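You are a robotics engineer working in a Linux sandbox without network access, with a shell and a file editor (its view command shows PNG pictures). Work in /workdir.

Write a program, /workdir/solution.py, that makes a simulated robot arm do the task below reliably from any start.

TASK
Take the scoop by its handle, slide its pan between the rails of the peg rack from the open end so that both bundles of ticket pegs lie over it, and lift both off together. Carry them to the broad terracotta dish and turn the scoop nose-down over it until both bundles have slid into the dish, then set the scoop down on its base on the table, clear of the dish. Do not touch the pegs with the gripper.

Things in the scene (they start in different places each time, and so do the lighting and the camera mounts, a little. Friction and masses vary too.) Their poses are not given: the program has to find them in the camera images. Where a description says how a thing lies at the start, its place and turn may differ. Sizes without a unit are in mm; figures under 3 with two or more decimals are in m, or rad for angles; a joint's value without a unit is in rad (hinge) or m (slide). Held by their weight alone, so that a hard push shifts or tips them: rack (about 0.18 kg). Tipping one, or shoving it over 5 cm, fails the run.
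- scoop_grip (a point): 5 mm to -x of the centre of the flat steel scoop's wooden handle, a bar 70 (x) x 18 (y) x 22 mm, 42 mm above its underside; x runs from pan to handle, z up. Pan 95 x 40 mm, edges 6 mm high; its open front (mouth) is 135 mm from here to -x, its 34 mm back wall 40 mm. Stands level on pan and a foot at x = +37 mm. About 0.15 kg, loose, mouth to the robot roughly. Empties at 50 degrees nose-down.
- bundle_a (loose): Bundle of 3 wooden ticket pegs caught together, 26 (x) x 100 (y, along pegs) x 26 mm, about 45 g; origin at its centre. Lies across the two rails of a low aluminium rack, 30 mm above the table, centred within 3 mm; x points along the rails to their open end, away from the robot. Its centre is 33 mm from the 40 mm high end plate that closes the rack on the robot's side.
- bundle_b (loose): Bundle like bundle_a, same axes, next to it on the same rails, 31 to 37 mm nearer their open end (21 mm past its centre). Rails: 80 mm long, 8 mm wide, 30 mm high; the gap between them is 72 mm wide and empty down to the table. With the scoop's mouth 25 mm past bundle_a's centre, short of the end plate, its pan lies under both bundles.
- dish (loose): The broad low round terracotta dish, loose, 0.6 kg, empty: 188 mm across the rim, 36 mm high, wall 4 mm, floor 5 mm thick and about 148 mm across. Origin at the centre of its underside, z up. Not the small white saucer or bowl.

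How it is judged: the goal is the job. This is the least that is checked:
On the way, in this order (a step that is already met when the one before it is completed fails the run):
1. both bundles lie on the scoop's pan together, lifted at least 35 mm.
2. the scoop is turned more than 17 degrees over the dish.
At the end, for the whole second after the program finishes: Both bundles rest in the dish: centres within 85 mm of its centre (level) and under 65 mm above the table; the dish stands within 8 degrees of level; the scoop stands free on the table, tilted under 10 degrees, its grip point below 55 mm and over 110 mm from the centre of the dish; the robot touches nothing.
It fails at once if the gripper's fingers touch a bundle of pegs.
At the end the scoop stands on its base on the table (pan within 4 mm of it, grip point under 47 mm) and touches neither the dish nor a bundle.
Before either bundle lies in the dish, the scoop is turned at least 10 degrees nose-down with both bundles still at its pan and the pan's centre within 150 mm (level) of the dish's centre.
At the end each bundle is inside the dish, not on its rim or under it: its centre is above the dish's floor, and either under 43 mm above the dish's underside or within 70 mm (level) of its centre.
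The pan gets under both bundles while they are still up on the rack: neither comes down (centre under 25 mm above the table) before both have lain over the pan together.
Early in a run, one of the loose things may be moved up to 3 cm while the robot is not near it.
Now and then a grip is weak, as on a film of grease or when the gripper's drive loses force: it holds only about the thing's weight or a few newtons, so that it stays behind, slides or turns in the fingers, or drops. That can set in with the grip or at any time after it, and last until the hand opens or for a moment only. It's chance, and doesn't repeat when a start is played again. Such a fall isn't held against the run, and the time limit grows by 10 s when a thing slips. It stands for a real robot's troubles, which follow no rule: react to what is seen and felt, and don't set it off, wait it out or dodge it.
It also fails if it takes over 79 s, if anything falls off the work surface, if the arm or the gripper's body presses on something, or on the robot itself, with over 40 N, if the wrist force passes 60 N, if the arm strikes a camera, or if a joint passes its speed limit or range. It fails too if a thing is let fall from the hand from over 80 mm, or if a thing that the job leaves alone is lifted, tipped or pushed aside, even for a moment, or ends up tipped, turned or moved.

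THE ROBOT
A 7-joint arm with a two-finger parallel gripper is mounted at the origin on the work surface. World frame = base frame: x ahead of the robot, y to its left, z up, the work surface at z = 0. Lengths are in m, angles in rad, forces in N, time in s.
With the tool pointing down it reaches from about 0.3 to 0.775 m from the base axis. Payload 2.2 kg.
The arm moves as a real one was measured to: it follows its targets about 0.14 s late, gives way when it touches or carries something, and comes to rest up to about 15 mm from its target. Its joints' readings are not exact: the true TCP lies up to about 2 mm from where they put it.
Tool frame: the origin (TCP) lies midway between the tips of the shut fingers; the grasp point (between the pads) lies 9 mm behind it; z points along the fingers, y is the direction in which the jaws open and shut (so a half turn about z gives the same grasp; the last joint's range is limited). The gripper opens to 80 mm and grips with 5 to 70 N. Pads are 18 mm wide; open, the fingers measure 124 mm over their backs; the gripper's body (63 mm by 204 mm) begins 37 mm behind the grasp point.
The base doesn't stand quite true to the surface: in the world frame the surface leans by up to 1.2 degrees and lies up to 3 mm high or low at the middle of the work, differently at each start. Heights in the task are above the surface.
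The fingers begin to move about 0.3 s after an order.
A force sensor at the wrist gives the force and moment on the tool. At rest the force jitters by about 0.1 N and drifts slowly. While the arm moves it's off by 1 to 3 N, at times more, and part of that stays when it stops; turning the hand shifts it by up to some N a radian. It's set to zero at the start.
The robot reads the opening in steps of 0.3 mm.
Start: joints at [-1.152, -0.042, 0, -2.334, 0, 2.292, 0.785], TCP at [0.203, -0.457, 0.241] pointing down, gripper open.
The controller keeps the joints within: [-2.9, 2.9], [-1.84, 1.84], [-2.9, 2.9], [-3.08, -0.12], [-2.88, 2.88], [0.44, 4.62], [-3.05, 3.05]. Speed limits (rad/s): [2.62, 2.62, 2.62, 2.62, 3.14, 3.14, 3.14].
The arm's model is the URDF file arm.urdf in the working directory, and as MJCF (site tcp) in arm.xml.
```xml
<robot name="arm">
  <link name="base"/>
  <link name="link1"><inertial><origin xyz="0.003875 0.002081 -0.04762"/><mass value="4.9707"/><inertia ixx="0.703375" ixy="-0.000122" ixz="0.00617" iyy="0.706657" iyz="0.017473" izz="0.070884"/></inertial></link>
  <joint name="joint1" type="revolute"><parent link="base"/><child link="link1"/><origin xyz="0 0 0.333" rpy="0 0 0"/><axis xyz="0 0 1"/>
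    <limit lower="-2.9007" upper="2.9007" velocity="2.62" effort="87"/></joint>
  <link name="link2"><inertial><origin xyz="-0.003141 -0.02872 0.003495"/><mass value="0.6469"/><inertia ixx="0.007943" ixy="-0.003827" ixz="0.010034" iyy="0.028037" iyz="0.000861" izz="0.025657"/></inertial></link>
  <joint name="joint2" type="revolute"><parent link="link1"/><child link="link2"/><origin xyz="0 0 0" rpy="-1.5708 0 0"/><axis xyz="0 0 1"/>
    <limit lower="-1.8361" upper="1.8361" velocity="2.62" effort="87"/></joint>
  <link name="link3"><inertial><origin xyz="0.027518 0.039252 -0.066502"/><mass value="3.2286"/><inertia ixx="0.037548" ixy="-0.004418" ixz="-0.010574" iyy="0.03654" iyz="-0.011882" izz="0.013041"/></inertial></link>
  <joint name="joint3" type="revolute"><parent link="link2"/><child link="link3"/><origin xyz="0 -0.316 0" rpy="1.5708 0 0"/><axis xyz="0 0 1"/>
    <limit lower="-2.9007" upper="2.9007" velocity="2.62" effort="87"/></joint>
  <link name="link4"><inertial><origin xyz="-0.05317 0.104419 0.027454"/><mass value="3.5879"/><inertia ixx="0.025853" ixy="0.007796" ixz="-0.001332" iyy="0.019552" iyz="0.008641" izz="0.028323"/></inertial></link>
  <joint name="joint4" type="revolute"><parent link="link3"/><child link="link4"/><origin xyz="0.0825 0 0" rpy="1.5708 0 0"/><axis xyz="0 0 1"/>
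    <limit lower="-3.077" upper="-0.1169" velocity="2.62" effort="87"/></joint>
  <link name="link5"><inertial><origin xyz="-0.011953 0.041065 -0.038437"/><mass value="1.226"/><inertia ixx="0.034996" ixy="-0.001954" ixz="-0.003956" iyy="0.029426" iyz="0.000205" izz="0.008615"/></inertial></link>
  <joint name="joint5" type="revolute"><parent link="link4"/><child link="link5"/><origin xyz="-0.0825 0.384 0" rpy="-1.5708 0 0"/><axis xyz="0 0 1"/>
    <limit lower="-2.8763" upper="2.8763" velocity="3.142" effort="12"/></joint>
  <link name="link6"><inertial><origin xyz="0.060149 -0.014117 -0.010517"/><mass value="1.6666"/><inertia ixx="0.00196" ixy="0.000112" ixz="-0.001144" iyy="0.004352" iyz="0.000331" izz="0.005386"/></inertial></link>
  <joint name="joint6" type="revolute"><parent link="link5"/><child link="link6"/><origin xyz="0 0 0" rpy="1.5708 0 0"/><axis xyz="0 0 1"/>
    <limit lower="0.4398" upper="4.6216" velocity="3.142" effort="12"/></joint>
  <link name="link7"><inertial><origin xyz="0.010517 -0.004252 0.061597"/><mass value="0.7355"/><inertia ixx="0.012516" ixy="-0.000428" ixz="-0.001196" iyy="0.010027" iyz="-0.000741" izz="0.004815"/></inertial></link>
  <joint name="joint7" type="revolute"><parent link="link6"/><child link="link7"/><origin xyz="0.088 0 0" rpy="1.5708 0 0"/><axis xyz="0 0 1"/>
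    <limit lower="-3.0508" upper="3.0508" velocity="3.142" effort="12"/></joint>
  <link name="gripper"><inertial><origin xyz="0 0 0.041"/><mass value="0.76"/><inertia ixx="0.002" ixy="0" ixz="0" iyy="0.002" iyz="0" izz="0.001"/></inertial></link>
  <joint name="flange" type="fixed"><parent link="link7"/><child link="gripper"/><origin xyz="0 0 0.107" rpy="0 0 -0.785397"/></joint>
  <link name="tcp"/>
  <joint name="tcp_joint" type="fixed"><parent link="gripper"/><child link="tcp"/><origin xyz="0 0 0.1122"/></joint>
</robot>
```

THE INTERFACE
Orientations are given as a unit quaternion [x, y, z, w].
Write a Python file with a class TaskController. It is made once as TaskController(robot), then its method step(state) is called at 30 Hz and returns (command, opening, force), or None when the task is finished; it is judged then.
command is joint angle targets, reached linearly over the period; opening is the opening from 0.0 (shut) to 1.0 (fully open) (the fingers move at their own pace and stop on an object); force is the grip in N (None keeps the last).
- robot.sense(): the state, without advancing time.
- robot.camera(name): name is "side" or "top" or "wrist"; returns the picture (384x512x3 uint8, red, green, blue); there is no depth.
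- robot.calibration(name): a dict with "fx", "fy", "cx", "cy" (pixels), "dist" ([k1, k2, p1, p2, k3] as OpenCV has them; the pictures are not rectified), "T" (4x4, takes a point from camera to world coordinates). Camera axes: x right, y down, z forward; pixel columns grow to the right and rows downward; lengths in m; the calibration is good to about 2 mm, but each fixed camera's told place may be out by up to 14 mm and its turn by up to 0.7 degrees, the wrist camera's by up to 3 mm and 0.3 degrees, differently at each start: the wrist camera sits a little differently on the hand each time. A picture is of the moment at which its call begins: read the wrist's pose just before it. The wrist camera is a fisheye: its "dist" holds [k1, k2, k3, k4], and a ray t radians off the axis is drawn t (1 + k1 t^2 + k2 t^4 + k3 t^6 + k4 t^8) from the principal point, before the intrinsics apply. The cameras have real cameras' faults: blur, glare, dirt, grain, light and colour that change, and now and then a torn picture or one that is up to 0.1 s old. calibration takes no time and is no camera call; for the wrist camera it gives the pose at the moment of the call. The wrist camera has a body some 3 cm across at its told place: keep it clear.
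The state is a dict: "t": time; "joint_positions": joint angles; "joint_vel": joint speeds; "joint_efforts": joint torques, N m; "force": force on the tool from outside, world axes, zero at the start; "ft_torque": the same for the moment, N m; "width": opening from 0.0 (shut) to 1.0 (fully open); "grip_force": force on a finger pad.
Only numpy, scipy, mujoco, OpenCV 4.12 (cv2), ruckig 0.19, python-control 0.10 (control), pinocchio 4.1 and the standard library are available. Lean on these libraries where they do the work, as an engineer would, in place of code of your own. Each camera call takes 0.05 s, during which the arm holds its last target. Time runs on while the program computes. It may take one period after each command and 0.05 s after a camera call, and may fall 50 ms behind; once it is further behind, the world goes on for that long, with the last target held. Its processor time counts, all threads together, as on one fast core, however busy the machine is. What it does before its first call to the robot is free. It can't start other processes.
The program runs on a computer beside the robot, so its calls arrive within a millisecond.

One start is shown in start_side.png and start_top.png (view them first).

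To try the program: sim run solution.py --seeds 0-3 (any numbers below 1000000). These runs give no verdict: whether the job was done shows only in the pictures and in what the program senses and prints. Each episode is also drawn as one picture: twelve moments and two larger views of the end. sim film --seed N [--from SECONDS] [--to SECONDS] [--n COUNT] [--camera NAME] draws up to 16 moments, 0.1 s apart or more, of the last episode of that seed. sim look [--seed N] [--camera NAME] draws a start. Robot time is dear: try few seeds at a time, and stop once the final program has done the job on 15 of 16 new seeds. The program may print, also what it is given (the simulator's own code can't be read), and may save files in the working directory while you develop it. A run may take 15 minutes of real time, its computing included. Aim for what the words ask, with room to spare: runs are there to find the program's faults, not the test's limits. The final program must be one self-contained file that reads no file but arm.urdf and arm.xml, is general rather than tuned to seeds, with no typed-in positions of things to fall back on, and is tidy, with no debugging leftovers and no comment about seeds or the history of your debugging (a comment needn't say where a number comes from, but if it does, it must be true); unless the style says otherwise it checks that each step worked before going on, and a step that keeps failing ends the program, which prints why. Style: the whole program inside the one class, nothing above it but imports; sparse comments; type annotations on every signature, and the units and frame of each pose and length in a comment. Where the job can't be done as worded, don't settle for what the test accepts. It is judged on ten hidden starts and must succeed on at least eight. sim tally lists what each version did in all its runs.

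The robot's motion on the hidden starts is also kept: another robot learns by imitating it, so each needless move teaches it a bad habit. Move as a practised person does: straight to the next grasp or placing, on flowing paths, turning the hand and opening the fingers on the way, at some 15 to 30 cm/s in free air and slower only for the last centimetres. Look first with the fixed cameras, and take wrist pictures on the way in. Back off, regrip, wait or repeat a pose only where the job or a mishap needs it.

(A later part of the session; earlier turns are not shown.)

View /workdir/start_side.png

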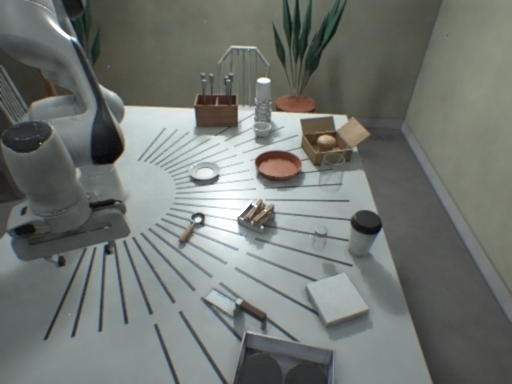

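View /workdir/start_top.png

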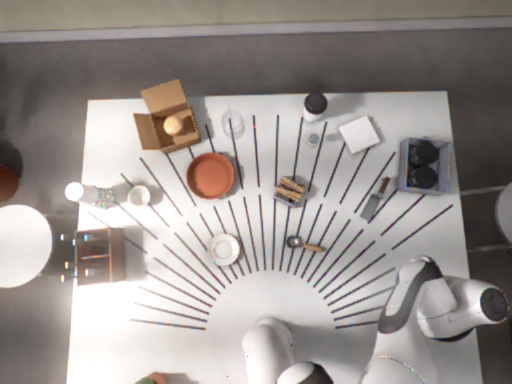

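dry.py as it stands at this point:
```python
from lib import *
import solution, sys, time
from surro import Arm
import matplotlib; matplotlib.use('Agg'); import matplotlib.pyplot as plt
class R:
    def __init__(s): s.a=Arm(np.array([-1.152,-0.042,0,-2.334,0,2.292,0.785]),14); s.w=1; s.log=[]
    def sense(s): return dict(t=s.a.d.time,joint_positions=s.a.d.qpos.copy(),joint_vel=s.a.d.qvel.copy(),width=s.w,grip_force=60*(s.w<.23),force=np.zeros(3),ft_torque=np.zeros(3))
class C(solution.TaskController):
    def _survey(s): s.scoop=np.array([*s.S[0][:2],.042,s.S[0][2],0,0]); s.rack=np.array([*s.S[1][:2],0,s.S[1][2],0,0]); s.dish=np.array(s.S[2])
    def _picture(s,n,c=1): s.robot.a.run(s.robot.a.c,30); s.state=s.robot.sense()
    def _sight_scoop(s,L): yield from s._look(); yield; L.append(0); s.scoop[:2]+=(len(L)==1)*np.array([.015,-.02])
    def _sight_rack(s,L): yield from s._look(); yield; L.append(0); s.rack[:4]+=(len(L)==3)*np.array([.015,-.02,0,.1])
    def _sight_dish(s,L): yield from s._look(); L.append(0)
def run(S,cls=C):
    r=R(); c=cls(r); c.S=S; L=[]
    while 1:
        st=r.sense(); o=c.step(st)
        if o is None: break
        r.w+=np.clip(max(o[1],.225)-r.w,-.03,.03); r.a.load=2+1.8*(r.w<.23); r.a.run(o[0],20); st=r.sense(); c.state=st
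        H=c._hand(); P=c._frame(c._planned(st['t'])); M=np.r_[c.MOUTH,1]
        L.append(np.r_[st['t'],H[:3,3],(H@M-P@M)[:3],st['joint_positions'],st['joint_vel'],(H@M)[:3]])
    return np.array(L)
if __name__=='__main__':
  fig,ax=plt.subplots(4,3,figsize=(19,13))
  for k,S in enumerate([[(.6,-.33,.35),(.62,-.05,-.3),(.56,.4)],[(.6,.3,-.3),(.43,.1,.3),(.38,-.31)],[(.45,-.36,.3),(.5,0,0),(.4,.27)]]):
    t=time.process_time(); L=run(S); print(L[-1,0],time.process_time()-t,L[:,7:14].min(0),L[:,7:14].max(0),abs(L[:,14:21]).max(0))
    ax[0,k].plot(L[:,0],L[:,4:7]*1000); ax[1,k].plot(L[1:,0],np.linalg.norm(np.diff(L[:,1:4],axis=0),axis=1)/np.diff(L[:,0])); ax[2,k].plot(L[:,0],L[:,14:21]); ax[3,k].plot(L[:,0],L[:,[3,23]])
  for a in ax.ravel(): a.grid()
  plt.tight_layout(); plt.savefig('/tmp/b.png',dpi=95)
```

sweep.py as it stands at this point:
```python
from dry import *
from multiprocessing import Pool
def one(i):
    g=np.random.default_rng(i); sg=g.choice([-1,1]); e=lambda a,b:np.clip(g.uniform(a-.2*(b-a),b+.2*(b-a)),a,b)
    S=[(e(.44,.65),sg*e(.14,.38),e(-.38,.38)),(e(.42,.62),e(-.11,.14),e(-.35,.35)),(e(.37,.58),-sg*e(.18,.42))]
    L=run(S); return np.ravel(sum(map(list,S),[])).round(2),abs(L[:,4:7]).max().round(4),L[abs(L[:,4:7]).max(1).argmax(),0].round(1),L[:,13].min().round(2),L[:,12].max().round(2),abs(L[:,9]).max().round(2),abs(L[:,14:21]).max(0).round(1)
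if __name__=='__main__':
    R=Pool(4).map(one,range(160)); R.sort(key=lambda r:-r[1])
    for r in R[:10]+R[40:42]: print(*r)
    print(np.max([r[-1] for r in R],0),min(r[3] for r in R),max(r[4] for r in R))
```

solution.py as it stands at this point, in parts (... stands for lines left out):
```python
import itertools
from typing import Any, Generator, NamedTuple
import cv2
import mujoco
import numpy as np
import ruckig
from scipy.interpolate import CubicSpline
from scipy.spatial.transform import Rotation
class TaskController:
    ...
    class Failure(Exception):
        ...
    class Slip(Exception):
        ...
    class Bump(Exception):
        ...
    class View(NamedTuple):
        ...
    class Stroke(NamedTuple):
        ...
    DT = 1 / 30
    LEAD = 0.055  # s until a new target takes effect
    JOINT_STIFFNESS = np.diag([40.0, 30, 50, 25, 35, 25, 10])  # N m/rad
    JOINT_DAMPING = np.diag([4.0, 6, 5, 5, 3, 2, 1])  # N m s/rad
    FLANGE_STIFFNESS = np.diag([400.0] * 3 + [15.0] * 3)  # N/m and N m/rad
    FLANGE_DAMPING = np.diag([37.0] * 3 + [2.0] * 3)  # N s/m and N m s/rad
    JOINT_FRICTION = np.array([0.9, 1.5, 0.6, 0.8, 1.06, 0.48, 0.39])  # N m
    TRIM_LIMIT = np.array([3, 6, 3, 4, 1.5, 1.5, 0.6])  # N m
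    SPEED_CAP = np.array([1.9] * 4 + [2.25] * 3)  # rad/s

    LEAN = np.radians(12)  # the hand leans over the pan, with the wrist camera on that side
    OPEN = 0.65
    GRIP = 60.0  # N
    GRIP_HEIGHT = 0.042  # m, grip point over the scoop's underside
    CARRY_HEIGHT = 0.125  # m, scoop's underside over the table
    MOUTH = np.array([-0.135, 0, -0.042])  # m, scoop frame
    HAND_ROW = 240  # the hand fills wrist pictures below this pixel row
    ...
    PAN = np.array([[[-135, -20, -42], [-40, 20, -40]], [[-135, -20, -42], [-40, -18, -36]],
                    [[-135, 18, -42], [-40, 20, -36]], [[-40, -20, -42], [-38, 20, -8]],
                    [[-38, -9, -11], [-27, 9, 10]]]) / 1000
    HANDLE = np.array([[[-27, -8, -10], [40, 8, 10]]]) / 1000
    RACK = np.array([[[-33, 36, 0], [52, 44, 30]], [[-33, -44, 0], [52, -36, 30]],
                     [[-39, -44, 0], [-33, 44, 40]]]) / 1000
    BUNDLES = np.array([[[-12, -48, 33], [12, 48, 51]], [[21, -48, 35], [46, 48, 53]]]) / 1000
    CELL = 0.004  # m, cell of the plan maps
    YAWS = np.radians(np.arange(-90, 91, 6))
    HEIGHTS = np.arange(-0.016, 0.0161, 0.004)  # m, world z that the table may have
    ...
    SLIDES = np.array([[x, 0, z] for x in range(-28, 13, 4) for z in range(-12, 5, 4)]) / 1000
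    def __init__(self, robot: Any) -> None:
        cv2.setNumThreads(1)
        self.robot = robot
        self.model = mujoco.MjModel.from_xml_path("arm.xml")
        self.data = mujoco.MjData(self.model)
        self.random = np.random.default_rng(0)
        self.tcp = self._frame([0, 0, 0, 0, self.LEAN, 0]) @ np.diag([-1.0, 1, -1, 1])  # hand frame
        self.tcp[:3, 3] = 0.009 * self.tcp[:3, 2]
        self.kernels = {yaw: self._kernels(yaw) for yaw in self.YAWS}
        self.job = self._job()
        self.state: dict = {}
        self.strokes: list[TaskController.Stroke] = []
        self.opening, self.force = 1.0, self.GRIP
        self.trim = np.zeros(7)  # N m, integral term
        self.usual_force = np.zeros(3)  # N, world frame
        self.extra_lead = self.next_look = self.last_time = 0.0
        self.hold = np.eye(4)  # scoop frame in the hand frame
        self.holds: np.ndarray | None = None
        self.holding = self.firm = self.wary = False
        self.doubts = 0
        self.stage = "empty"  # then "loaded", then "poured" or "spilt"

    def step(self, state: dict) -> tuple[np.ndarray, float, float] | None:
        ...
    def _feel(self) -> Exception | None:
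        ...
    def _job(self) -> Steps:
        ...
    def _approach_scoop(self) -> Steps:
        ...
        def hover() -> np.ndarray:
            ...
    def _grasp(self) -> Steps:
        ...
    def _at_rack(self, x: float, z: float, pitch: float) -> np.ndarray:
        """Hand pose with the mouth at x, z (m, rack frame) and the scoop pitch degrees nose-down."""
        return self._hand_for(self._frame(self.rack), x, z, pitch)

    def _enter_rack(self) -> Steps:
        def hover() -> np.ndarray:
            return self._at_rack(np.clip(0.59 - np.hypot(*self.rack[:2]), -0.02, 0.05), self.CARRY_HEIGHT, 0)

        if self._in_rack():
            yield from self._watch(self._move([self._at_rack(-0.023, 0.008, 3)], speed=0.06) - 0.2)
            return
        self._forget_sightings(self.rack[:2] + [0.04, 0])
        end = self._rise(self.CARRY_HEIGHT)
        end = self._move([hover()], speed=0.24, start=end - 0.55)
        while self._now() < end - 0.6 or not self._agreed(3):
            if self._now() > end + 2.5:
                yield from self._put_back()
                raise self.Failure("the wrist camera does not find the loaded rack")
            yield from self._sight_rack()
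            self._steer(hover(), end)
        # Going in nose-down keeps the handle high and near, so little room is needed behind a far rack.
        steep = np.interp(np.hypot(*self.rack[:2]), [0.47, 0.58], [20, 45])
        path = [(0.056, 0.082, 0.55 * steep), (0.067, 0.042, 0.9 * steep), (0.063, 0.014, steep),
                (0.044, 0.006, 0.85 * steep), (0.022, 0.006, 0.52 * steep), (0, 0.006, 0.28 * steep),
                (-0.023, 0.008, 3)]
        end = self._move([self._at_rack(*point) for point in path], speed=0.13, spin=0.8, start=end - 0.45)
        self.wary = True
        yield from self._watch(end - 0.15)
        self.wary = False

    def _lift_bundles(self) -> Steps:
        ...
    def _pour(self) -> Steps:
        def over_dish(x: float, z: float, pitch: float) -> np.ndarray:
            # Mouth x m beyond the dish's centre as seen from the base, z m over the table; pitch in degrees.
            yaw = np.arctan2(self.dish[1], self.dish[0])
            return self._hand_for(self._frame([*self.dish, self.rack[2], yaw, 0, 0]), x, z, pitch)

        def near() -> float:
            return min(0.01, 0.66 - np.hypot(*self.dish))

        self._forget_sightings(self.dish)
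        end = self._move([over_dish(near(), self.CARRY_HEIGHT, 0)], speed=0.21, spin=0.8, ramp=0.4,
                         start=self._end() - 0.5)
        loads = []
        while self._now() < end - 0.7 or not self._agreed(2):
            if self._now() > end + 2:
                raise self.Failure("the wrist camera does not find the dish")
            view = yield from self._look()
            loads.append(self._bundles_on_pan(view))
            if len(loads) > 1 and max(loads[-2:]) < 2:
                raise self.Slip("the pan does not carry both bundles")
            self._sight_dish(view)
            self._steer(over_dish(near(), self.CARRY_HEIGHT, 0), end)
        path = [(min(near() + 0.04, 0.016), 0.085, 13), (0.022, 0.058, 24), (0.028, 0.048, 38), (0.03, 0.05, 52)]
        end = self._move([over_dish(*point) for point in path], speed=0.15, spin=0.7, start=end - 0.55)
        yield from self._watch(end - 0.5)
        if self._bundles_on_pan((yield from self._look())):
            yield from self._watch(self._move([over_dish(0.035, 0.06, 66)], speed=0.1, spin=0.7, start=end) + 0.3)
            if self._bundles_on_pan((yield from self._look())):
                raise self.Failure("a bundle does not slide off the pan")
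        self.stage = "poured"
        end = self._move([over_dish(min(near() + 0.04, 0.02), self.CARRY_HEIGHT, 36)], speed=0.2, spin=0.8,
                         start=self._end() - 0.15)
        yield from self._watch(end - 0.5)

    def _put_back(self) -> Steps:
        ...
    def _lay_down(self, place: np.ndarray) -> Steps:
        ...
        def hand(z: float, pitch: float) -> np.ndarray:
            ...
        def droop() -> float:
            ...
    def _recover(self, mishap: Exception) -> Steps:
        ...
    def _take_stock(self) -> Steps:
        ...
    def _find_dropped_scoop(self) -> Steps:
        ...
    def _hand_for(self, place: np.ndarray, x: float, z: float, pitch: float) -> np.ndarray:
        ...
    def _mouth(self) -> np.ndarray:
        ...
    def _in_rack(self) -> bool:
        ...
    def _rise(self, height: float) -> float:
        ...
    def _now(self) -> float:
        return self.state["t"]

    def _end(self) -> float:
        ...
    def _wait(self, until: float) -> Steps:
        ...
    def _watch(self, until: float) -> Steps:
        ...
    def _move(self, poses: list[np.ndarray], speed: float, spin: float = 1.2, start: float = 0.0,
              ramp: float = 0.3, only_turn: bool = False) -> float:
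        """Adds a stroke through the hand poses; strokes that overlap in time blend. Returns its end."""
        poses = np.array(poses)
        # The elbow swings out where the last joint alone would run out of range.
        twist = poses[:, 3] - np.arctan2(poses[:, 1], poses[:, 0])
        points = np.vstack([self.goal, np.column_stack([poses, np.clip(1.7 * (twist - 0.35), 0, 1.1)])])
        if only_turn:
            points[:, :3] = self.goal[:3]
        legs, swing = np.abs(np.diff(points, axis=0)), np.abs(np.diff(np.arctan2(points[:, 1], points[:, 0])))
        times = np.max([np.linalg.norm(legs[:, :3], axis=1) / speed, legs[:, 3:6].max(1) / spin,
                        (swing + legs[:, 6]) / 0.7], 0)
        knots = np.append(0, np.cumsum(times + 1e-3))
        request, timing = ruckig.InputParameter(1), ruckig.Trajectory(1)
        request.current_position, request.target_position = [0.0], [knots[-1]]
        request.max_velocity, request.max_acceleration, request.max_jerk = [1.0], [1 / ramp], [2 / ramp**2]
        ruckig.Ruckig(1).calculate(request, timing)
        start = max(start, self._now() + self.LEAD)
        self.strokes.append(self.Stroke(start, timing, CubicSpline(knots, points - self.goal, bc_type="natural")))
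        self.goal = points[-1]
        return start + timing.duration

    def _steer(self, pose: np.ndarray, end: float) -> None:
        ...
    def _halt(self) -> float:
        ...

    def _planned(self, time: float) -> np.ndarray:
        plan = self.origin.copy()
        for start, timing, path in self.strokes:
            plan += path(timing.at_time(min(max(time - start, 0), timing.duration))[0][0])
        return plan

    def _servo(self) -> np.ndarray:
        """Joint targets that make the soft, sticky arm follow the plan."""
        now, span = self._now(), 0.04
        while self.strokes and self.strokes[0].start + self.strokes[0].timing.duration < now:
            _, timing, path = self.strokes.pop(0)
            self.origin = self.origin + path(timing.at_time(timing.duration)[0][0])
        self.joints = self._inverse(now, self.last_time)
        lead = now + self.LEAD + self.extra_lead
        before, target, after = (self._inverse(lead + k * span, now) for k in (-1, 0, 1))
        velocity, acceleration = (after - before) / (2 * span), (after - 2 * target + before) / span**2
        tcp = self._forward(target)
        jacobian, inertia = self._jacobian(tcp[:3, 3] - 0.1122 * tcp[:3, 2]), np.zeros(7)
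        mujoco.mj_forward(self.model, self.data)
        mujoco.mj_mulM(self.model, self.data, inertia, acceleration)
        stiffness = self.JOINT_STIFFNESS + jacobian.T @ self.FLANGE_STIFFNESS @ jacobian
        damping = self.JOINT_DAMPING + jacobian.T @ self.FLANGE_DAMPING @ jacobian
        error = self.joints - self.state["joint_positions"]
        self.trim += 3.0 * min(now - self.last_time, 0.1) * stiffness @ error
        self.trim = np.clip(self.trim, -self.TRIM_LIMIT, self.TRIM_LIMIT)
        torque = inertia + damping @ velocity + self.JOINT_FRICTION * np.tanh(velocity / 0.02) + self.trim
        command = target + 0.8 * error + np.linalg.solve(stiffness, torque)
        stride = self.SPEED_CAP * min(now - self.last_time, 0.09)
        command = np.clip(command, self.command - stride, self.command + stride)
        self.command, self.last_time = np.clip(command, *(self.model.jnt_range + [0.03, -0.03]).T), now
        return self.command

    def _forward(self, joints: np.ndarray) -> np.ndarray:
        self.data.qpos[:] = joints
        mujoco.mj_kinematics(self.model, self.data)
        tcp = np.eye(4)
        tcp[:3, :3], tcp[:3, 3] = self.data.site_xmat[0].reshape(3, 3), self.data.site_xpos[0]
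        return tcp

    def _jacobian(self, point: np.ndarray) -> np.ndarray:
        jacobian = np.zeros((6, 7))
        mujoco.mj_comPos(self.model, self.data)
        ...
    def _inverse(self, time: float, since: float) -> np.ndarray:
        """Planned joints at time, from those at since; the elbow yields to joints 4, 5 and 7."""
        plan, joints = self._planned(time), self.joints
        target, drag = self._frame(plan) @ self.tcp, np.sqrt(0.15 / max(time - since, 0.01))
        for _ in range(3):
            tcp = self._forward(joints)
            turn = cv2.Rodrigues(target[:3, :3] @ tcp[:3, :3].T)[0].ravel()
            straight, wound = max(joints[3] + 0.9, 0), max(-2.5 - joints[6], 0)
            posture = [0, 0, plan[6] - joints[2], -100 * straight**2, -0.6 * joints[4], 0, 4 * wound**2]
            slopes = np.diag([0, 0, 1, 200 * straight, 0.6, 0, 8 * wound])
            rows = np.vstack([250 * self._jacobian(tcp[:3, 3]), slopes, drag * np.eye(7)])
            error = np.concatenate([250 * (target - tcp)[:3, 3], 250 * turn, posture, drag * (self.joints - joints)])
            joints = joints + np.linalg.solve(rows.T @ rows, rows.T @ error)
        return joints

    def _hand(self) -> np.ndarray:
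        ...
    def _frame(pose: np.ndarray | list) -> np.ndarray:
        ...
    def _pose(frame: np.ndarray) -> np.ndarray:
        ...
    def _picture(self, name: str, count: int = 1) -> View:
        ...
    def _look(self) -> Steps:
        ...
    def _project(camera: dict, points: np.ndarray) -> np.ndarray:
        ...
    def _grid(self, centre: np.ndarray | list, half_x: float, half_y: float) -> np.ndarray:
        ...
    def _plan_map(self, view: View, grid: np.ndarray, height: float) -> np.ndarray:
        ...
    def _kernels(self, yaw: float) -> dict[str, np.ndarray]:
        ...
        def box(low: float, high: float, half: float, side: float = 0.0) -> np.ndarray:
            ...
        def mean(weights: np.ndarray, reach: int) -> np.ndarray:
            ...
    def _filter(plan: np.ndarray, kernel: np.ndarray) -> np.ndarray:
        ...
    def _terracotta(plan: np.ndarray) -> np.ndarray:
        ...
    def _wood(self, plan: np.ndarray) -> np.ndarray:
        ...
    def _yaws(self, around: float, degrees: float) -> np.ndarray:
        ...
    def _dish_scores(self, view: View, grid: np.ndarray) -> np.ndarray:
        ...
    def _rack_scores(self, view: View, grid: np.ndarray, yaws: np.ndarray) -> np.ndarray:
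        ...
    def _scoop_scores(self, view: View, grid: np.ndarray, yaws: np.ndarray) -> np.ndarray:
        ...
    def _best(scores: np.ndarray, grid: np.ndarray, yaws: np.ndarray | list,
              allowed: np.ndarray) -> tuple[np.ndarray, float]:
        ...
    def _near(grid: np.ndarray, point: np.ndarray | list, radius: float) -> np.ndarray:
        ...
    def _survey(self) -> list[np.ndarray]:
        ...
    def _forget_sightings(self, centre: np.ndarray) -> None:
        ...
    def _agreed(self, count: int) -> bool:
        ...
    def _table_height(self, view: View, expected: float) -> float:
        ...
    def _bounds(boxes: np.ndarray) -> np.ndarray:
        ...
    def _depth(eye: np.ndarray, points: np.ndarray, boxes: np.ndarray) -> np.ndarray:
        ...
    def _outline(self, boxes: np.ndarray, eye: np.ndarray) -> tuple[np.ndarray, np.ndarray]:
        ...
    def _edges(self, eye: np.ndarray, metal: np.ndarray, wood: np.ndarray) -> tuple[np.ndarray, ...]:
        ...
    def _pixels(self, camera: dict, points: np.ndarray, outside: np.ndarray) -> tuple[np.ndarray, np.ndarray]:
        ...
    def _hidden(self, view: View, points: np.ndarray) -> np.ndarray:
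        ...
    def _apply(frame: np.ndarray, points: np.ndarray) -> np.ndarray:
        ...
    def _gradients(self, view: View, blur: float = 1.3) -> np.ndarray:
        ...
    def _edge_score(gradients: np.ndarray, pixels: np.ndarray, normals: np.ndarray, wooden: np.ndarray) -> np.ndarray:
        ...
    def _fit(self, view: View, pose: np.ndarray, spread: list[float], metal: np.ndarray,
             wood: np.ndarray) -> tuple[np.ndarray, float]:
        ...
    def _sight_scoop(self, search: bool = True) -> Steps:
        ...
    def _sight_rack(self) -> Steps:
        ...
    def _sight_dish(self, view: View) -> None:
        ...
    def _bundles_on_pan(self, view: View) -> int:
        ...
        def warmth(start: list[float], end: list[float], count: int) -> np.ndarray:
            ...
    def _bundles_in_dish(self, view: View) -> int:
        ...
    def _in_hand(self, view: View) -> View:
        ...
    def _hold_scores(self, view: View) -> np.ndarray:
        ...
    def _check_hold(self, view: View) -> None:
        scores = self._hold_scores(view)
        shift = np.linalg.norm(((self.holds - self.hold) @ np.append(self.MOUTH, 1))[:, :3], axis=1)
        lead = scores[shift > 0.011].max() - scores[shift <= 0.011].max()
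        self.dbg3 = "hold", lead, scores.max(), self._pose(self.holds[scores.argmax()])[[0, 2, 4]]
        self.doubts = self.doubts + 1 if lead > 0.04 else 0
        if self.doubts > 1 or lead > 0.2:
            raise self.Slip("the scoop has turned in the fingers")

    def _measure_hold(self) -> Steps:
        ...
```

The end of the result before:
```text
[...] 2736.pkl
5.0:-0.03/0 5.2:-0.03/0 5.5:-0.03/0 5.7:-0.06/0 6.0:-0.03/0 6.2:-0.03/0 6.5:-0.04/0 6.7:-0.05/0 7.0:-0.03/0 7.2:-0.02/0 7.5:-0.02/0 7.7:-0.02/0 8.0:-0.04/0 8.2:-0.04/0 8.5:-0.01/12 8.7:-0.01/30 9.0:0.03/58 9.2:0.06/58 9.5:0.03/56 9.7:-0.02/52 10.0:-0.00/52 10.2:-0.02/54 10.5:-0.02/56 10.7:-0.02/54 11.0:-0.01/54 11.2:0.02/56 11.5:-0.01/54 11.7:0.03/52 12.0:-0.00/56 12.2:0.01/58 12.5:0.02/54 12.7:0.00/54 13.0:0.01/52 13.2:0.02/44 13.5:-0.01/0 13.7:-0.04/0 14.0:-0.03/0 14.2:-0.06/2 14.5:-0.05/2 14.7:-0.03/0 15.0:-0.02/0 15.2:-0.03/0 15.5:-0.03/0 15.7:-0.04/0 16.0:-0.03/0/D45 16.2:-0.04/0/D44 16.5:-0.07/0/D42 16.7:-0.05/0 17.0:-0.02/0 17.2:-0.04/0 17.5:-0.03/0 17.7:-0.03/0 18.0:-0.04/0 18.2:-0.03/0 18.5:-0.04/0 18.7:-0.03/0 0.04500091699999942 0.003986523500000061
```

```bash
cd /workdir; python - <<'E'
s=open('dry.py').read()
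a=s.index('class C('); b=s.index('def run(')
s=s[:a]+'''class C(solution.TaskController):
    def _survey(s): s.rack=np.array([*s.S[1][:2],0,s.S[1][2],0,0]); s.dish=np.array(s.S[2]); return [np.array([*s.S[0][:2],.042,s.S[0][2],0,0])]
    def _picture(s,n,c=1): s.robot.a.run(s.robot.a.c,30); s.state=s.robot.sense(); return s.View(None,{'T':s._hand()},s._hand())
    def _sight_scoop(s,search=True):
        yield from s._look(); yield; s.scoop[:2]+=(search and len(s.sightings)==0)*np.array([.01,-.01]); s.sightings.append(s.scoop.copy())
    def _sight_rack(s): yield from s._look(); yield; s.sightings.append(s.rack)
    def _sight_dish(s,v): s.sightings.append(s.dish)
    def _check_hold(s,v): pass
    def _bundles_on_pan(s,v): return 0 if s._pose(v.hand)[4]>.4 else 2
    def _bundles_in_dish(s,v): return 2
'''+s[b:]
s=s.replace("(H@M)[:3]])","(H@M)[:3],H.ravel(),c.holding])")
open('dry.py','w').write(s)
s=open('sweep.py').read()
s=s.replace("def one","""def boxpts(lo,hi): return np.stack(np.meshgrid(*[np.linspace(a,b,max(2,int((b-a)/.012)+1)) for a,b in zip(lo,hi)]),-1).reshape(-1,3)
TC=solution.TaskController(None)
HP=np.r_[boxpts([-.0315,-.102,-.12],[.0315,.102,-.046]),boxpts([-.01,-.033,-.046],[.01,.033,0])]@TC.tcp[:3,:3].T+TC.tcp[:3,3]
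SP=np.r_[boxpts([-.135,-.02,-.042],[-.04,.02,-.036]),boxpts([-.03,-.009,-.011],[.04,.009,.011]),boxpts([.034,-.009,-.042],[.04,.009,0])]
CYL=[(.80,.165,.04,.115),(.735,-.178,.02,.075),(.85,-.2,.045,.125),(.69,.47,.015,.11),(.48,.64,.045,.27)]
def clear(L):
    H=L[:,24:40].reshape(-1,4,4)[L[:,40]>0]; P=np.einsum('tij,pj->tpi',H[:,:3,:3],np.r_[HP,SP])+H[:,None,:3,3]
    return np.array([np.maximum(np.hypot(P[...,0]-x,P[...,1]-y)-r,P[...,2]-h).min() for x,y,r,h in CYL])
def one""").replace("round(2),abs(L[:,14:21])","round(2),L[-1,0].round(1),(clear(L)*1000).round(),abs(L[:,14:21])").replace("e(.42,.62),e(-.11,.14)","e(.42,.61),e(-.1,.13)")
s+="""    R.sort(key=lambda r:r[-2].min())
    for r in R[:14]: print(r[0],r[-2])
    print(np.mean([r[-3] for r in R]))
"""
open('sweep.py','w').write(s)
E
OMP_NUM_THREADS=1 python sweep.py; OMP_NUM_THREADS=1 python dry.py
```

View /tmp/b.png

```text
[ 0.55 -0.22 -0.29  0.61  0.05 -0.22  0.37  0.18] 0.9217 14.8 -2.49 4.59 0.73 16.3 [ 18.  59. 104. 212.  76.] [2.2 2.3 2.2 2.1 2.6 2.7 3. ]
[ 0.49  0.37 -0.38  0.54  0.09 -0.31  0.37 -0.22] 0.6096 15.9 -3.01 4.6 1.77 17.8 [ 52. 114. 157. 114. 125.] [2.2 1.8 2.2 1.7 2.7 2.5 2.8]
[ 0.52 -0.29  0.01  0.53  0.04  0.35  0.37  0.38] 0.2803 15.4 -2.82 4.07 0.88 18.3 [ 30.  83. 129. 123.  56.] [2.1 1.1 2.2 2.1 3.  2.6 3.4]
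[ 0.44 -0.29 -0.15  0.52 -0.05  0.19  0.44  0.19] 0.2439 13.7 -2.86 4.17 0.72 16.4 [ 94.  58.  98. 170. 254.] [2.2 1.  2.2 1.7 3.  2.1 3.2]
[ 0.44 -0.38 -0.38  0.42 -0.1  -0.02  0.44  0.18] 0.2136 13.6 -2.75 4.19 0.85 16.3 [135.  83. 169. 182. 268.] [1.9 1.9 2.2 1.9 2.6 2.1 2.6]
[ 0.59 -0.14  0.22  0.47 -0.    0.35  0.37  0.19] 0.2098 12.5 -2.8 4.3 0.71 14.9 [100.  63. 144. 226. 239.] [2.2 1.1 2.3 1.6 2.7 1.9 2.6]
[ 0.44  0.14 -0.14  0.6   0.02  0.35  0.39 -0.19] 0.1874 14.4 -2.98 4.27 1.09 16.2 [ 31.  84. 123. 271. 341.] [2.3 1.9 2.2 0.9 2.7 2.8 2.2]
[ 0.52 -0.14  0.1   0.59  0.13 -0.17  0.37  0.27] 0.1762 14.3 -2.83 4.23 0.82 16.8 [ 20. 125. 175. 151. 155.] [2.1 1.7 2.1 2.3 2.5 2.  2.8]
[ 0.44  0.32 -0.03  0.56 -0.1  -0.35  0.38 -0.42] 0.1742 16.0 -3.01 4.01 1.76 19.1 [109. -11.  44. 193. 181.] [2.3 1.  2.2 0.7 2.5 1.4 1.9]
[ 0.47  0.36  0.09  0.42 -0.01 -0.02  0.37 -0.38] 0.1699 15.4 -3.02 4.07 1.6 18.4 [145. 119. 200. 170. 129.] [2.2 1.4 2.2 0.8 2.5 2.1 2. ]
[ 0.44 -0.14  0.38  0.61  0.03  0.35  0.58  0.26] 0.0853 3.2 -2.98 3.87 1.45 16.9 [ 10. 113. 143.  69. 236.] [1.9 0.9 2.2 0.9 2.4 1.4 2.3]
[ 0.44 -0.17 -0.34  0.43  0.12  0.35  0.41  0.41] 0.0809 14.0 -2.92 3.98 1.97 16.9 [110. 178. 264.  92.   7.] [2.3 1.1 2.1 0.6 1.6 1.4 2.2]
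[2.7 2.6 2.3 2.3 3.  2.8 3.4] -3.02 4.6
[ 0.44  0.32  0.2   0.61  0.1   0.35  0.58 -0.42] [-21.  49.  85. 166. 186.]
[ 0.48  0.14 -0.38  0.6   0.13  0.1   0.54 -0.31] [-19.  49.  81. 209. 348.]
[ 0.44  0.32 -0.03  0.56 -0.1  -0.35  0.38 -0.42] [109. -11.  44. 193. 181.]
[ 0.49 -0.14 -0.19  0.61  0.11 -0.35  0.39  0.23] [-11. 121. 151. 164. 194.]
[ 0.44 -0.18  0.16  0.54  0.04  0.04  0.44  0.42] [ 76. 106. 131.  80.  -9.]
[ 0.6   0.32  0.2   0.56 -0.1  -0.32  0.42 -0.2 ] [ 72.  -8.  47.  73. 181.]
[ 0.5  -0.36  0.1   0.46  0.13  0.35  0.44  0.42] [ 83. 116. 184.  82.  -8.]
[ 0.54  0.25 -0.02  0.61  0.11 -0.26  0.52 -0.19] [ -7.  49.  96. 160. 254.]
[ 0.59 -0.16 -0.32  0.61 -0.1   0.03  0.58  0.42] [36. 16. 51. -7. 90.]
[ 0.51  0.23 -0.17  0.61 -0.09 -0.35  0.54 -0.18] [ 94.  -6.  18. 181. 259.]
[ 0.47  0.38  0.38  0.59  0.11  0.35  0.43 -0.42] [ -4.  56. 139. 139. 115.]
[ 0.48  0.38 -0.31  0.61  0.07 -0.22  0.55 -0.22] [ -2.  49.  68. 114. 110.]
[ 0.46  0.15  0.38  0.61 -0.1  -0.21  0.52 -0.37] [124.  -2.  22. 306. 349.]
[ 0.65  0.17 -0.31  0.61 -0.1  -0.19  0.37 -0.31] [ 56.   0.  23. 164. 325.]
17.03875
19.56666666666511 0.7449077749999999 [-1.3586 -0.042  -0.423  -2.3342 -0.9091  2.2854 -2.8622] [ 0.6193  1.1077  0.9902 -1.288   0.1879  3.753   0.785 ] [1.066  1.1375 0.9921 0.7702 1.082  1.3797 1.8789]
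17.183333333333945 0.6596877459999997 [-1.152  -0.2652 -1.3484 -2.6927 -0.3127  2.292  -2.8224] [ 1.4717  0.7533  0.0995 -1.801   0.8607  4.1554  0.785 ] [2.1595 0.8318 2.057  0.9318 2.1548 1.532  1.8332]
19.01666666666561 0.7242740750000003 [-1.8507 -0.042  -0.0805 -2.659  -2.8288  2.292  -2.8569] [ 0.5969  0.9773  1.2105 -1.3108  0.      4.1778  0.785 ] [1.0502 1.4327 0.9976 0.8037 2.3573 1.6074 1.9476]
```

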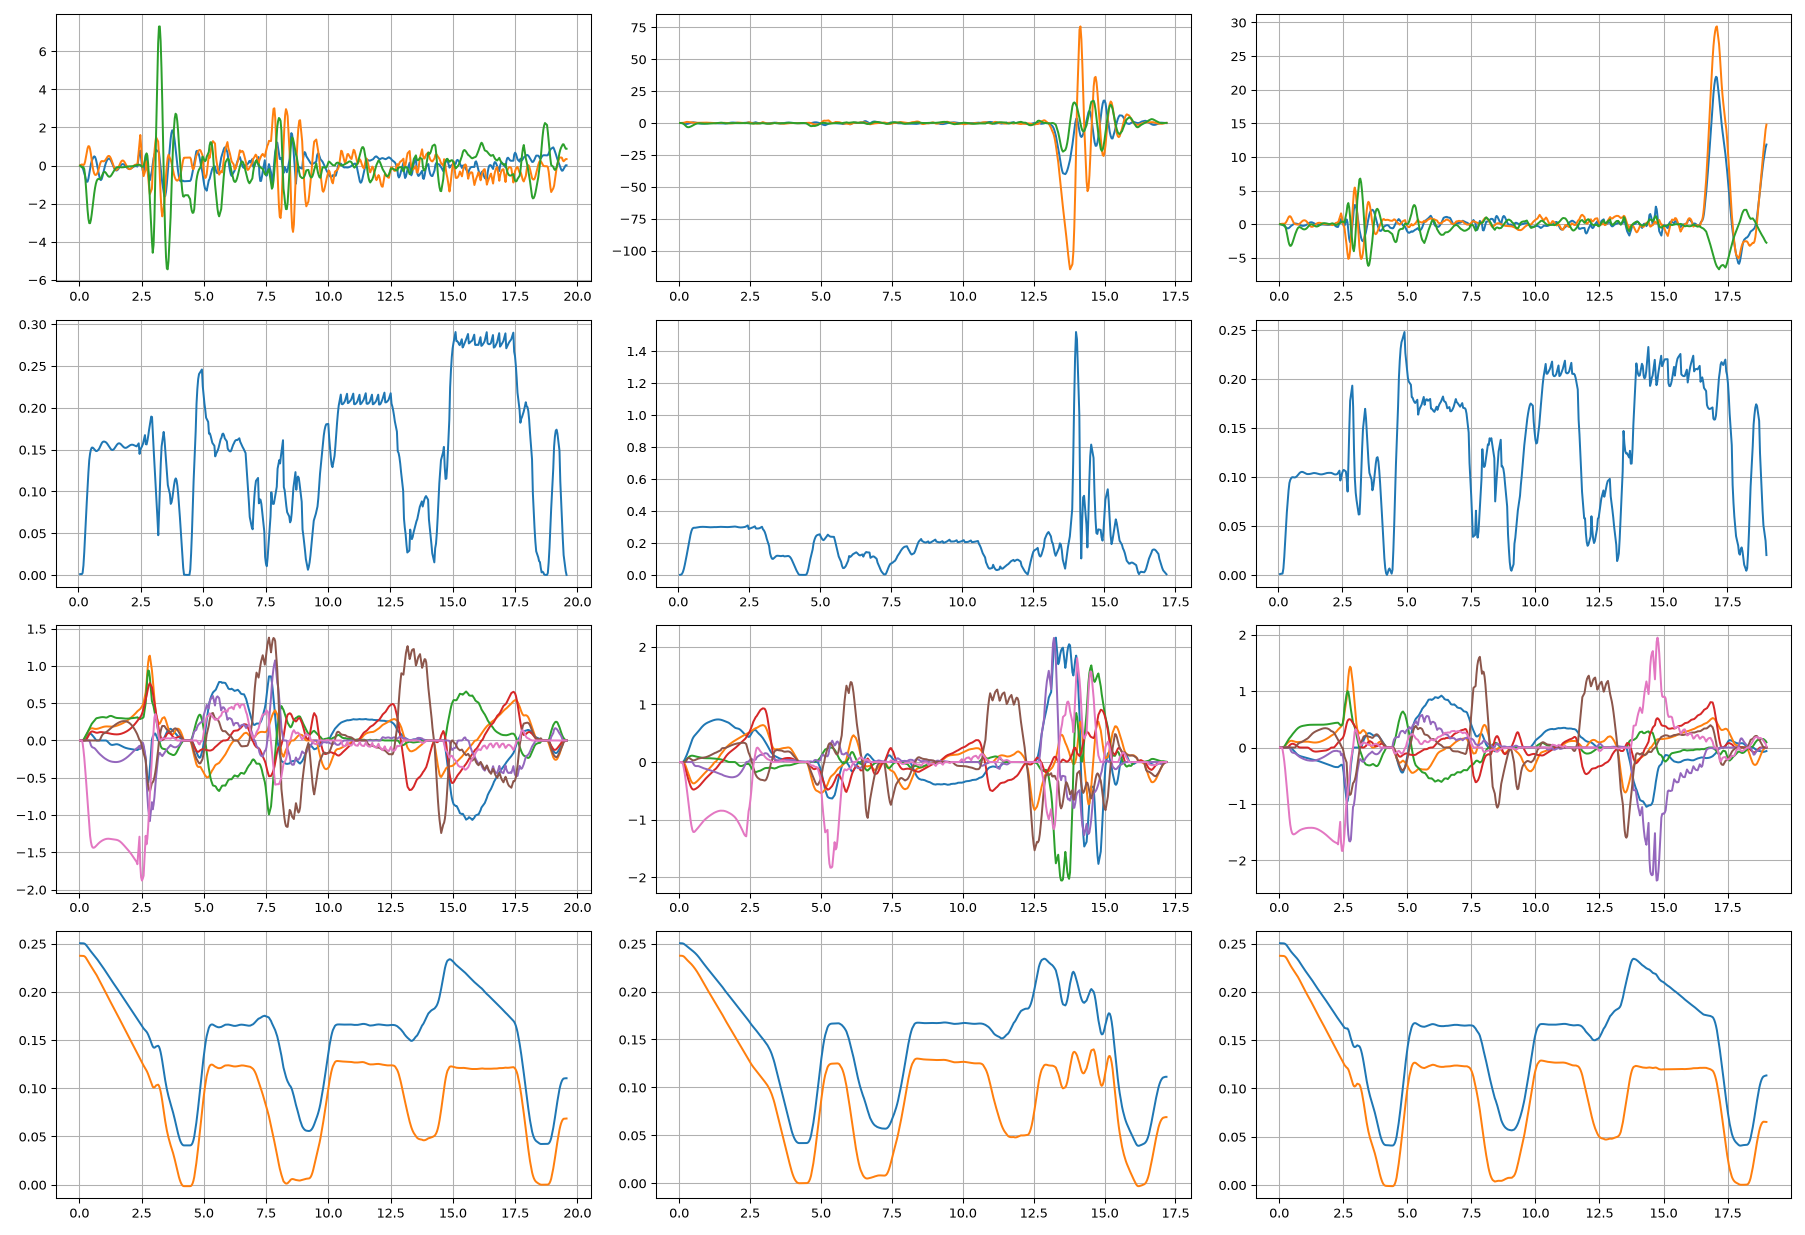

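```bash
cd /workdir; python - <<'E'
s=open('solution.py').read()
def rep(a,b):
    global s
    assert a in s,a
    s=s.replace(a,b)
def between(a,b,new):
    global s
    i=s.index(a); j=s.index(b,i); s=s[:i]+new+s[j:]
rep('''        end = self._move([over_dish(min(near() + 0.04, 0.02), self.CARRY_HEIGHT, 36)], speed=0.2, spin=0.8,
                         start=self._end() - 0.15)
''','''        path = [(0.02, 0.09, 32), (near(), self.CARRY_HEIGHT, 0)]
        end = self._move([over_dish(*point) for point in path], speed=0.2, spin=1.0, start=self._end() - 0.15)
''')
rep("return min(0.01, 0.66 - np.hypot(*self.dish))","return min(-0.02, 0.66 - np.hypot(*self.dish))")
rep("(min(near() + 0.04, 0.016), 0.085, 13), (0.022, 0.058, 24)","(near() + 0.025, 0.085, 13), (near() / 2 + 0.028, 0.058, 24)")
rep("yaw = np.arctan2(self.dish[1], self.dish[0])","yaw = 0.85 * np.arctan2(self.dish[1], self.dish[0])")
rep("np.clip(1.7 * (twist - 0.35), 0, 1.1)","np.clip(1.8 * (twist - 0.3), 0, 1.2)")
rep("max(-2.5 - joints[6], 0)","max(-2.6 - joints[6], 0)")
rep('''        return self._hand_for(self._frame(self.rack), x, z, pitch)
''','''        # The gap's slack is used to turn the handle towards the middle of the table.
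        skew = -np.clip(self.rack[3], -0.1, 0.1) * self._farness()
        return self._hand_for(self._frame(self.rack) @ self._frame([0, -0.02 * skew, 0, skew, 0, 0]), x, z, pitch)

    def _farness(self) -> float:
        """0 for a rack near the base, 1 for one with little room and reach left behind it."""
        return np.interp(np.hypot(*self.rack[:2]), [0.48, 0.56], [0, 1])
''')
rep("steep = np.interp(np.hypot(*self.rack[:2]), [0.47, 0.58], [20, 45])","steep = 18 + 27 * self._farness()")
rep('''        return self.state["t"]
''','''        """The plan's clock, which runs slow while a joint would be too fast."""
        return self.clock + self.pace * (self.state["t"] - self.last_time)
''')
rep("self.extra_lead = self.next_look = self.last_time = 0.0","self.extra_lead = self.next_look = self.last_time = self.clock = 0.0\n        self.pace = 1.0")
between("    def _servo","    def _forward",'''    def _servo(self) -> np.ndarray:
        """Joint targets that make the soft, sticky arm follow the plan."""
        now, elapsed, span = self._now(), min(self.state["t"] - self.last_time, 0.09), 0.04
        while self.strokes and self.strokes[0].start + self.strokes[0].timing.duration < now:
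            _, timing, path = self.strokes.pop(0)
            self.origin = self.origin + path(timing.at_time(timing.duration)[0][0])
        self.joints = self._inverse(now, self.clock)
        self.clock, self.last_time = now, self.state["t"]
        before, target, after = (self._inverse(now + self.pace * (self.LEAD + self.extra_lead + k * span), now)
                                 for k in (-1, 0, 1))
        velocity, acceleration = (after - before) / (2 * span), (after - 2 * target + before) / span**2
        haste = np.max(np.abs(velocity + 0.1 * acceleration) / self.JOINT_SPEED) / self.pace
        self.pace += np.clip(1 / np.clip(haste, 1, 4) - self.pace, -0.08, 0.04)

        tcp = self._forward(target)
        jacobian, inertia = self._jacobian(tcp[:3, 3] - 0.1122 * tcp[:3, 2]), np.zeros(7)  # at the flange
        mujoco.mj_forward(self.model, self.data)
        mujoco.mj_mulM(self.model, self.data, inertia, acceleration)
        stiffness = self.JOINT_STIFFNESS + jacobian.T @ self.FLANGE_STIFFNESS @ jacobian
        damping = self.JOINT_DAMPING + jacobian.T @ self.FLANGE_DAMPING @ jacobian
        error = self.joints - self.state["joint_positions"]
        self.trim = np.clip(self.trim + 2.5 * elapsed * stiffness @ error, -self.TRIM_LIMIT, self.TRIM_LIMIT)
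        torque = inertia + damping @ velocity + self.JOINT_FRICTION * np.tanh(velocity / 0.02) + self.trim
        lag = 0.03 * (velocity - self.pace_free * self.state["joint_vel"]) * 0
        command = target + 0.7 * error + np.linalg.solve(stiffness, torque)
        change = command - self.command
        change /= max(1, np.max(np.abs(change) / (self.TARGET_SPEED * max(elapsed, self.DT))))
        self.command = np.clip(self.command + change, *(self.model.jnt_range + [0.02, -0.02]).T)
        return self.command

''')
rep('''        lag = 0.03 * (velocity - self.pace_free * self.state["joint_vel"]) * 0
''','')
rep("    SPEED_CAP = np.array([1.9] * 4 + [2.25] * 3)  # rad/s","    JOINT_SPEED = np.array([1.2] * 4 + [1.5, 1.8, 1.9])  # rad/s, above which the plan is slowed\n    TARGET_SPEED = np.array([2.0] * 4 + [2.4] * 3)  # rad/s, hard cap on the targets")
rep("lead = scores[shift > 0.011].max() - scores[shift <= 0.011].max()","lead = scores[shift > 0.02].max() - scores[shift <= 0.02].max()")
rep("lead > 0.04","lead > 0.08")
open('solution.py','w').write(s)
E
sed -i "s/P=c._frame(c._planned(st\['t'\]))/P=c._frame(c._planned(c._now()))/" dry.py; sed -i 's/(.48,.64,.045,.27)/(.5,.62,.04,.27)/' sweep.py
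OMP_NUM_THREADS=1 python sweep.py; OMP_NUM_THREADS=1 python dry.py
```

View /tmp/b.png

```text
[ 0.44 -0.14  0.38  0.61  0.03  0.35  0.58  0.26] 0.0425 3.0 -3.02 3.86 1.4 19.6 [ 17. 112. 138.  74. 218.] [2.2 0.7 2.1 0.9 2.2 1.7 2. ]
[ 0.44 -0.31  0.38  0.59  0.13 -0.27  0.4   0.25] 0.0278 18.1 -3.02 4.19 1.43 21.7 [ 24. 113. 166. 163. 177.] [2.  1.  1.5 0.5 1.9 1.9 1.7]
[ 0.48 -0.38  0.38  0.44 -0.09  0.35  0.48  0.42] 0.0158 3.2 -2.95 3.86 1.22 20.8 [133.  81. 152.  63.   6.] [1.3 1.1 0.8 0.8 1.1 1.8 1.8]
[ 0.44 -0.18  0.16  0.54  0.04  0.04  0.44  0.42] 0.0147 17.9 -3.03 3.92 0.89 20.3 [ 77. 105. 125.  88.  -5.] [1.6 0.6 1.1 0.9 1.  1.8 1.9]
[ 0.45 -0.26  0.17  0.59 -0.1   0.29  0.58  0.21] 0.0134 3.2 -2.96 3.9 0.98 18.5 [ 29.  16.  66. 101. 268.] [1.3 0.6 1.3 0.7 1.2 1.8 2. ]
[ 0.44 -0.24  0.22  0.54  0.06 -0.06  0.48  0.42] 0.0126 17.6 -3.03 3.85 1.19 20.7 [ 60. 110. 135.  56.   8.] [1.5 0.6 1.4 0.9 1.1 1.8 2. ]
[ 0.53 -0.38  0.38  0.42 -0.1  -0.05  0.58  0.4 ] 0.0109 3.2 -2.93 3.7 1.14 20.7 [ 89.  79. 161.  11.  84.] [1.  1.  0.6 0.9 1.  1.8 1.8]
[ 0.44 -0.14  0.12  0.5   0.13 -0.    0.38  0.18] 0.0109 15.3 -3.02 4.3 0.58 16.9 [ 35. 134. 207. 218. 254.] [1.7 0.8 1.5 0.7 1.1 1.9 2. ]
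[ 0.64  0.27 -0.23  0.42 -0.02 -0.09  0.37 -0.18] 0.01 12.2 -2.55 4.32 0.48 16.4 [ 85. 114. 198. 102. 238.] [1.6 0.7 1.8 1.  1.  2.1 1.4]
[ 0.63  0.38  0.26  0.56  0.13 -0.31  0.5  -0.28] 0.0098 8.1 -2.5 3.99 0.82 19.1 [ 28.  50. 131.  37. 136.] [1.1 0.7 1.1 1.1 1.5 1.8 1.7]
[ 0.44  0.19 -0.1   0.58  0.   -0.35  0.48 -0.37] 0.007 7.3 -2.55 3.92 0.47 18.3 [ 76.  41.  95. 260. 295.] [0.9 0.8 0.9 0.9 1.2 1.8 1.3]
[ 0.56 -0.17 -0.18  0.47 -0.02  0.3   0.37  0.26] 0.0069 12.2 -2.78 4.23 0.33 16.3 [116.  94. 156. 190. 172.] [1.2 0.7 1.2 0.5 0.8 1.8 1.9]
[2.2 1.1 2.1 1.1 2.2 2.1 2.1] -3.03 4.32
[ 0.44  0.32  0.2   0.61  0.1   0.35  0.58 -0.42] [-21.  49.  84. 166. 174.]
[ 0.48  0.14 -0.38  0.6   0.13  0.1   0.54 -0.31] [-11.  49.  90. 217. 335.]
[ 0.49 -0.14 -0.19  0.61  0.11 -0.35  0.39  0.23] [ -6. 128. 152. 180. 198.]
[ 0.44 -0.18  0.16  0.54  0.04  0.04  0.44  0.42] [ 77. 105. 125.  88.  -5.]
[ 0.47  0.38  0.38  0.59  0.11  0.35  0.43 -0.42] [ -4.  63. 145. 137. 112.]
[ 0.5  -0.36  0.1   0.46  0.13  0.35  0.44  0.42] [ 82. 117. 184.  89.  -3.]
[ 0.51  0.23 -0.17  0.61 -0.09 -0.35  0.54 -0.18] [ 94.  -3.  21. 182. 246.]
[ 0.65 -0.32  0.13  0.61  0.08 -0.35  0.48  0.34] [-1. 49. 83. 52. 95.]
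[ 0.54  0.25 -0.02  0.61  0.11 -0.26  0.52 -0.19] [ -1.  50. 112. 161. 239.]
[ 0.65  0.37 -0.22  0.6   0.13 -0.21  0.58 -0.27] [  8.  49.  70.  -0. 159.]
[ 0.48  0.38 -0.31  0.61  0.07 -0.22  0.55 -0.22] [  0.  49.  88. 113. 100.]
[ 0.44  0.32 -0.03  0.56 -0.1  -0.35  0.38 -0.42] [106.   2.  45. 199. 171.]
[ 0.65  0.36 -0.25  0.42  0.13  0.11  0.37 -0.42] [100. 133. 214.   3. 163.]
[ 0.59 -0.16 -0.32  0.61 -0.1   0.03  0.58  0.42] [35. 16. 49.  4. 70.]
17.703750000000003
20.34999999999773 1.005097545 [-1.3412 -0.042  -0.2328 -2.3342 -0.8345  2.292  -2.8917] [ 0.7844  1.0645  0.9357 -1.3066  0.1721  3.7459  0.785 ] [0.8381 0.9151 0.5898 0.8552 0.639  1.7666 1.7924]
17.66666666666684 0.8546332849999998 [-1.152  -0.2651 -0.0879 -2.6927 -0.3127  2.292  -2.578 ] [ 0.538   0.7477  0.2656 -1.803   0.1387  4.1522  0.785 ] [0.9943 0.6411 1.0396 0.9315 0.628  1.9383 1.8183]
20.799999999997322 1.0311142219999998 [-1.8385 -0.042  -0.2407 -2.5866 -0.9713  2.292  -3.0281] [ 0.8519  0.917   1.2926 -1.8927  0.2483  4.1706  0.785 ] [1.3163 0.9677 1.0997 0.6218 1.1035 1.81   1.7328]
```

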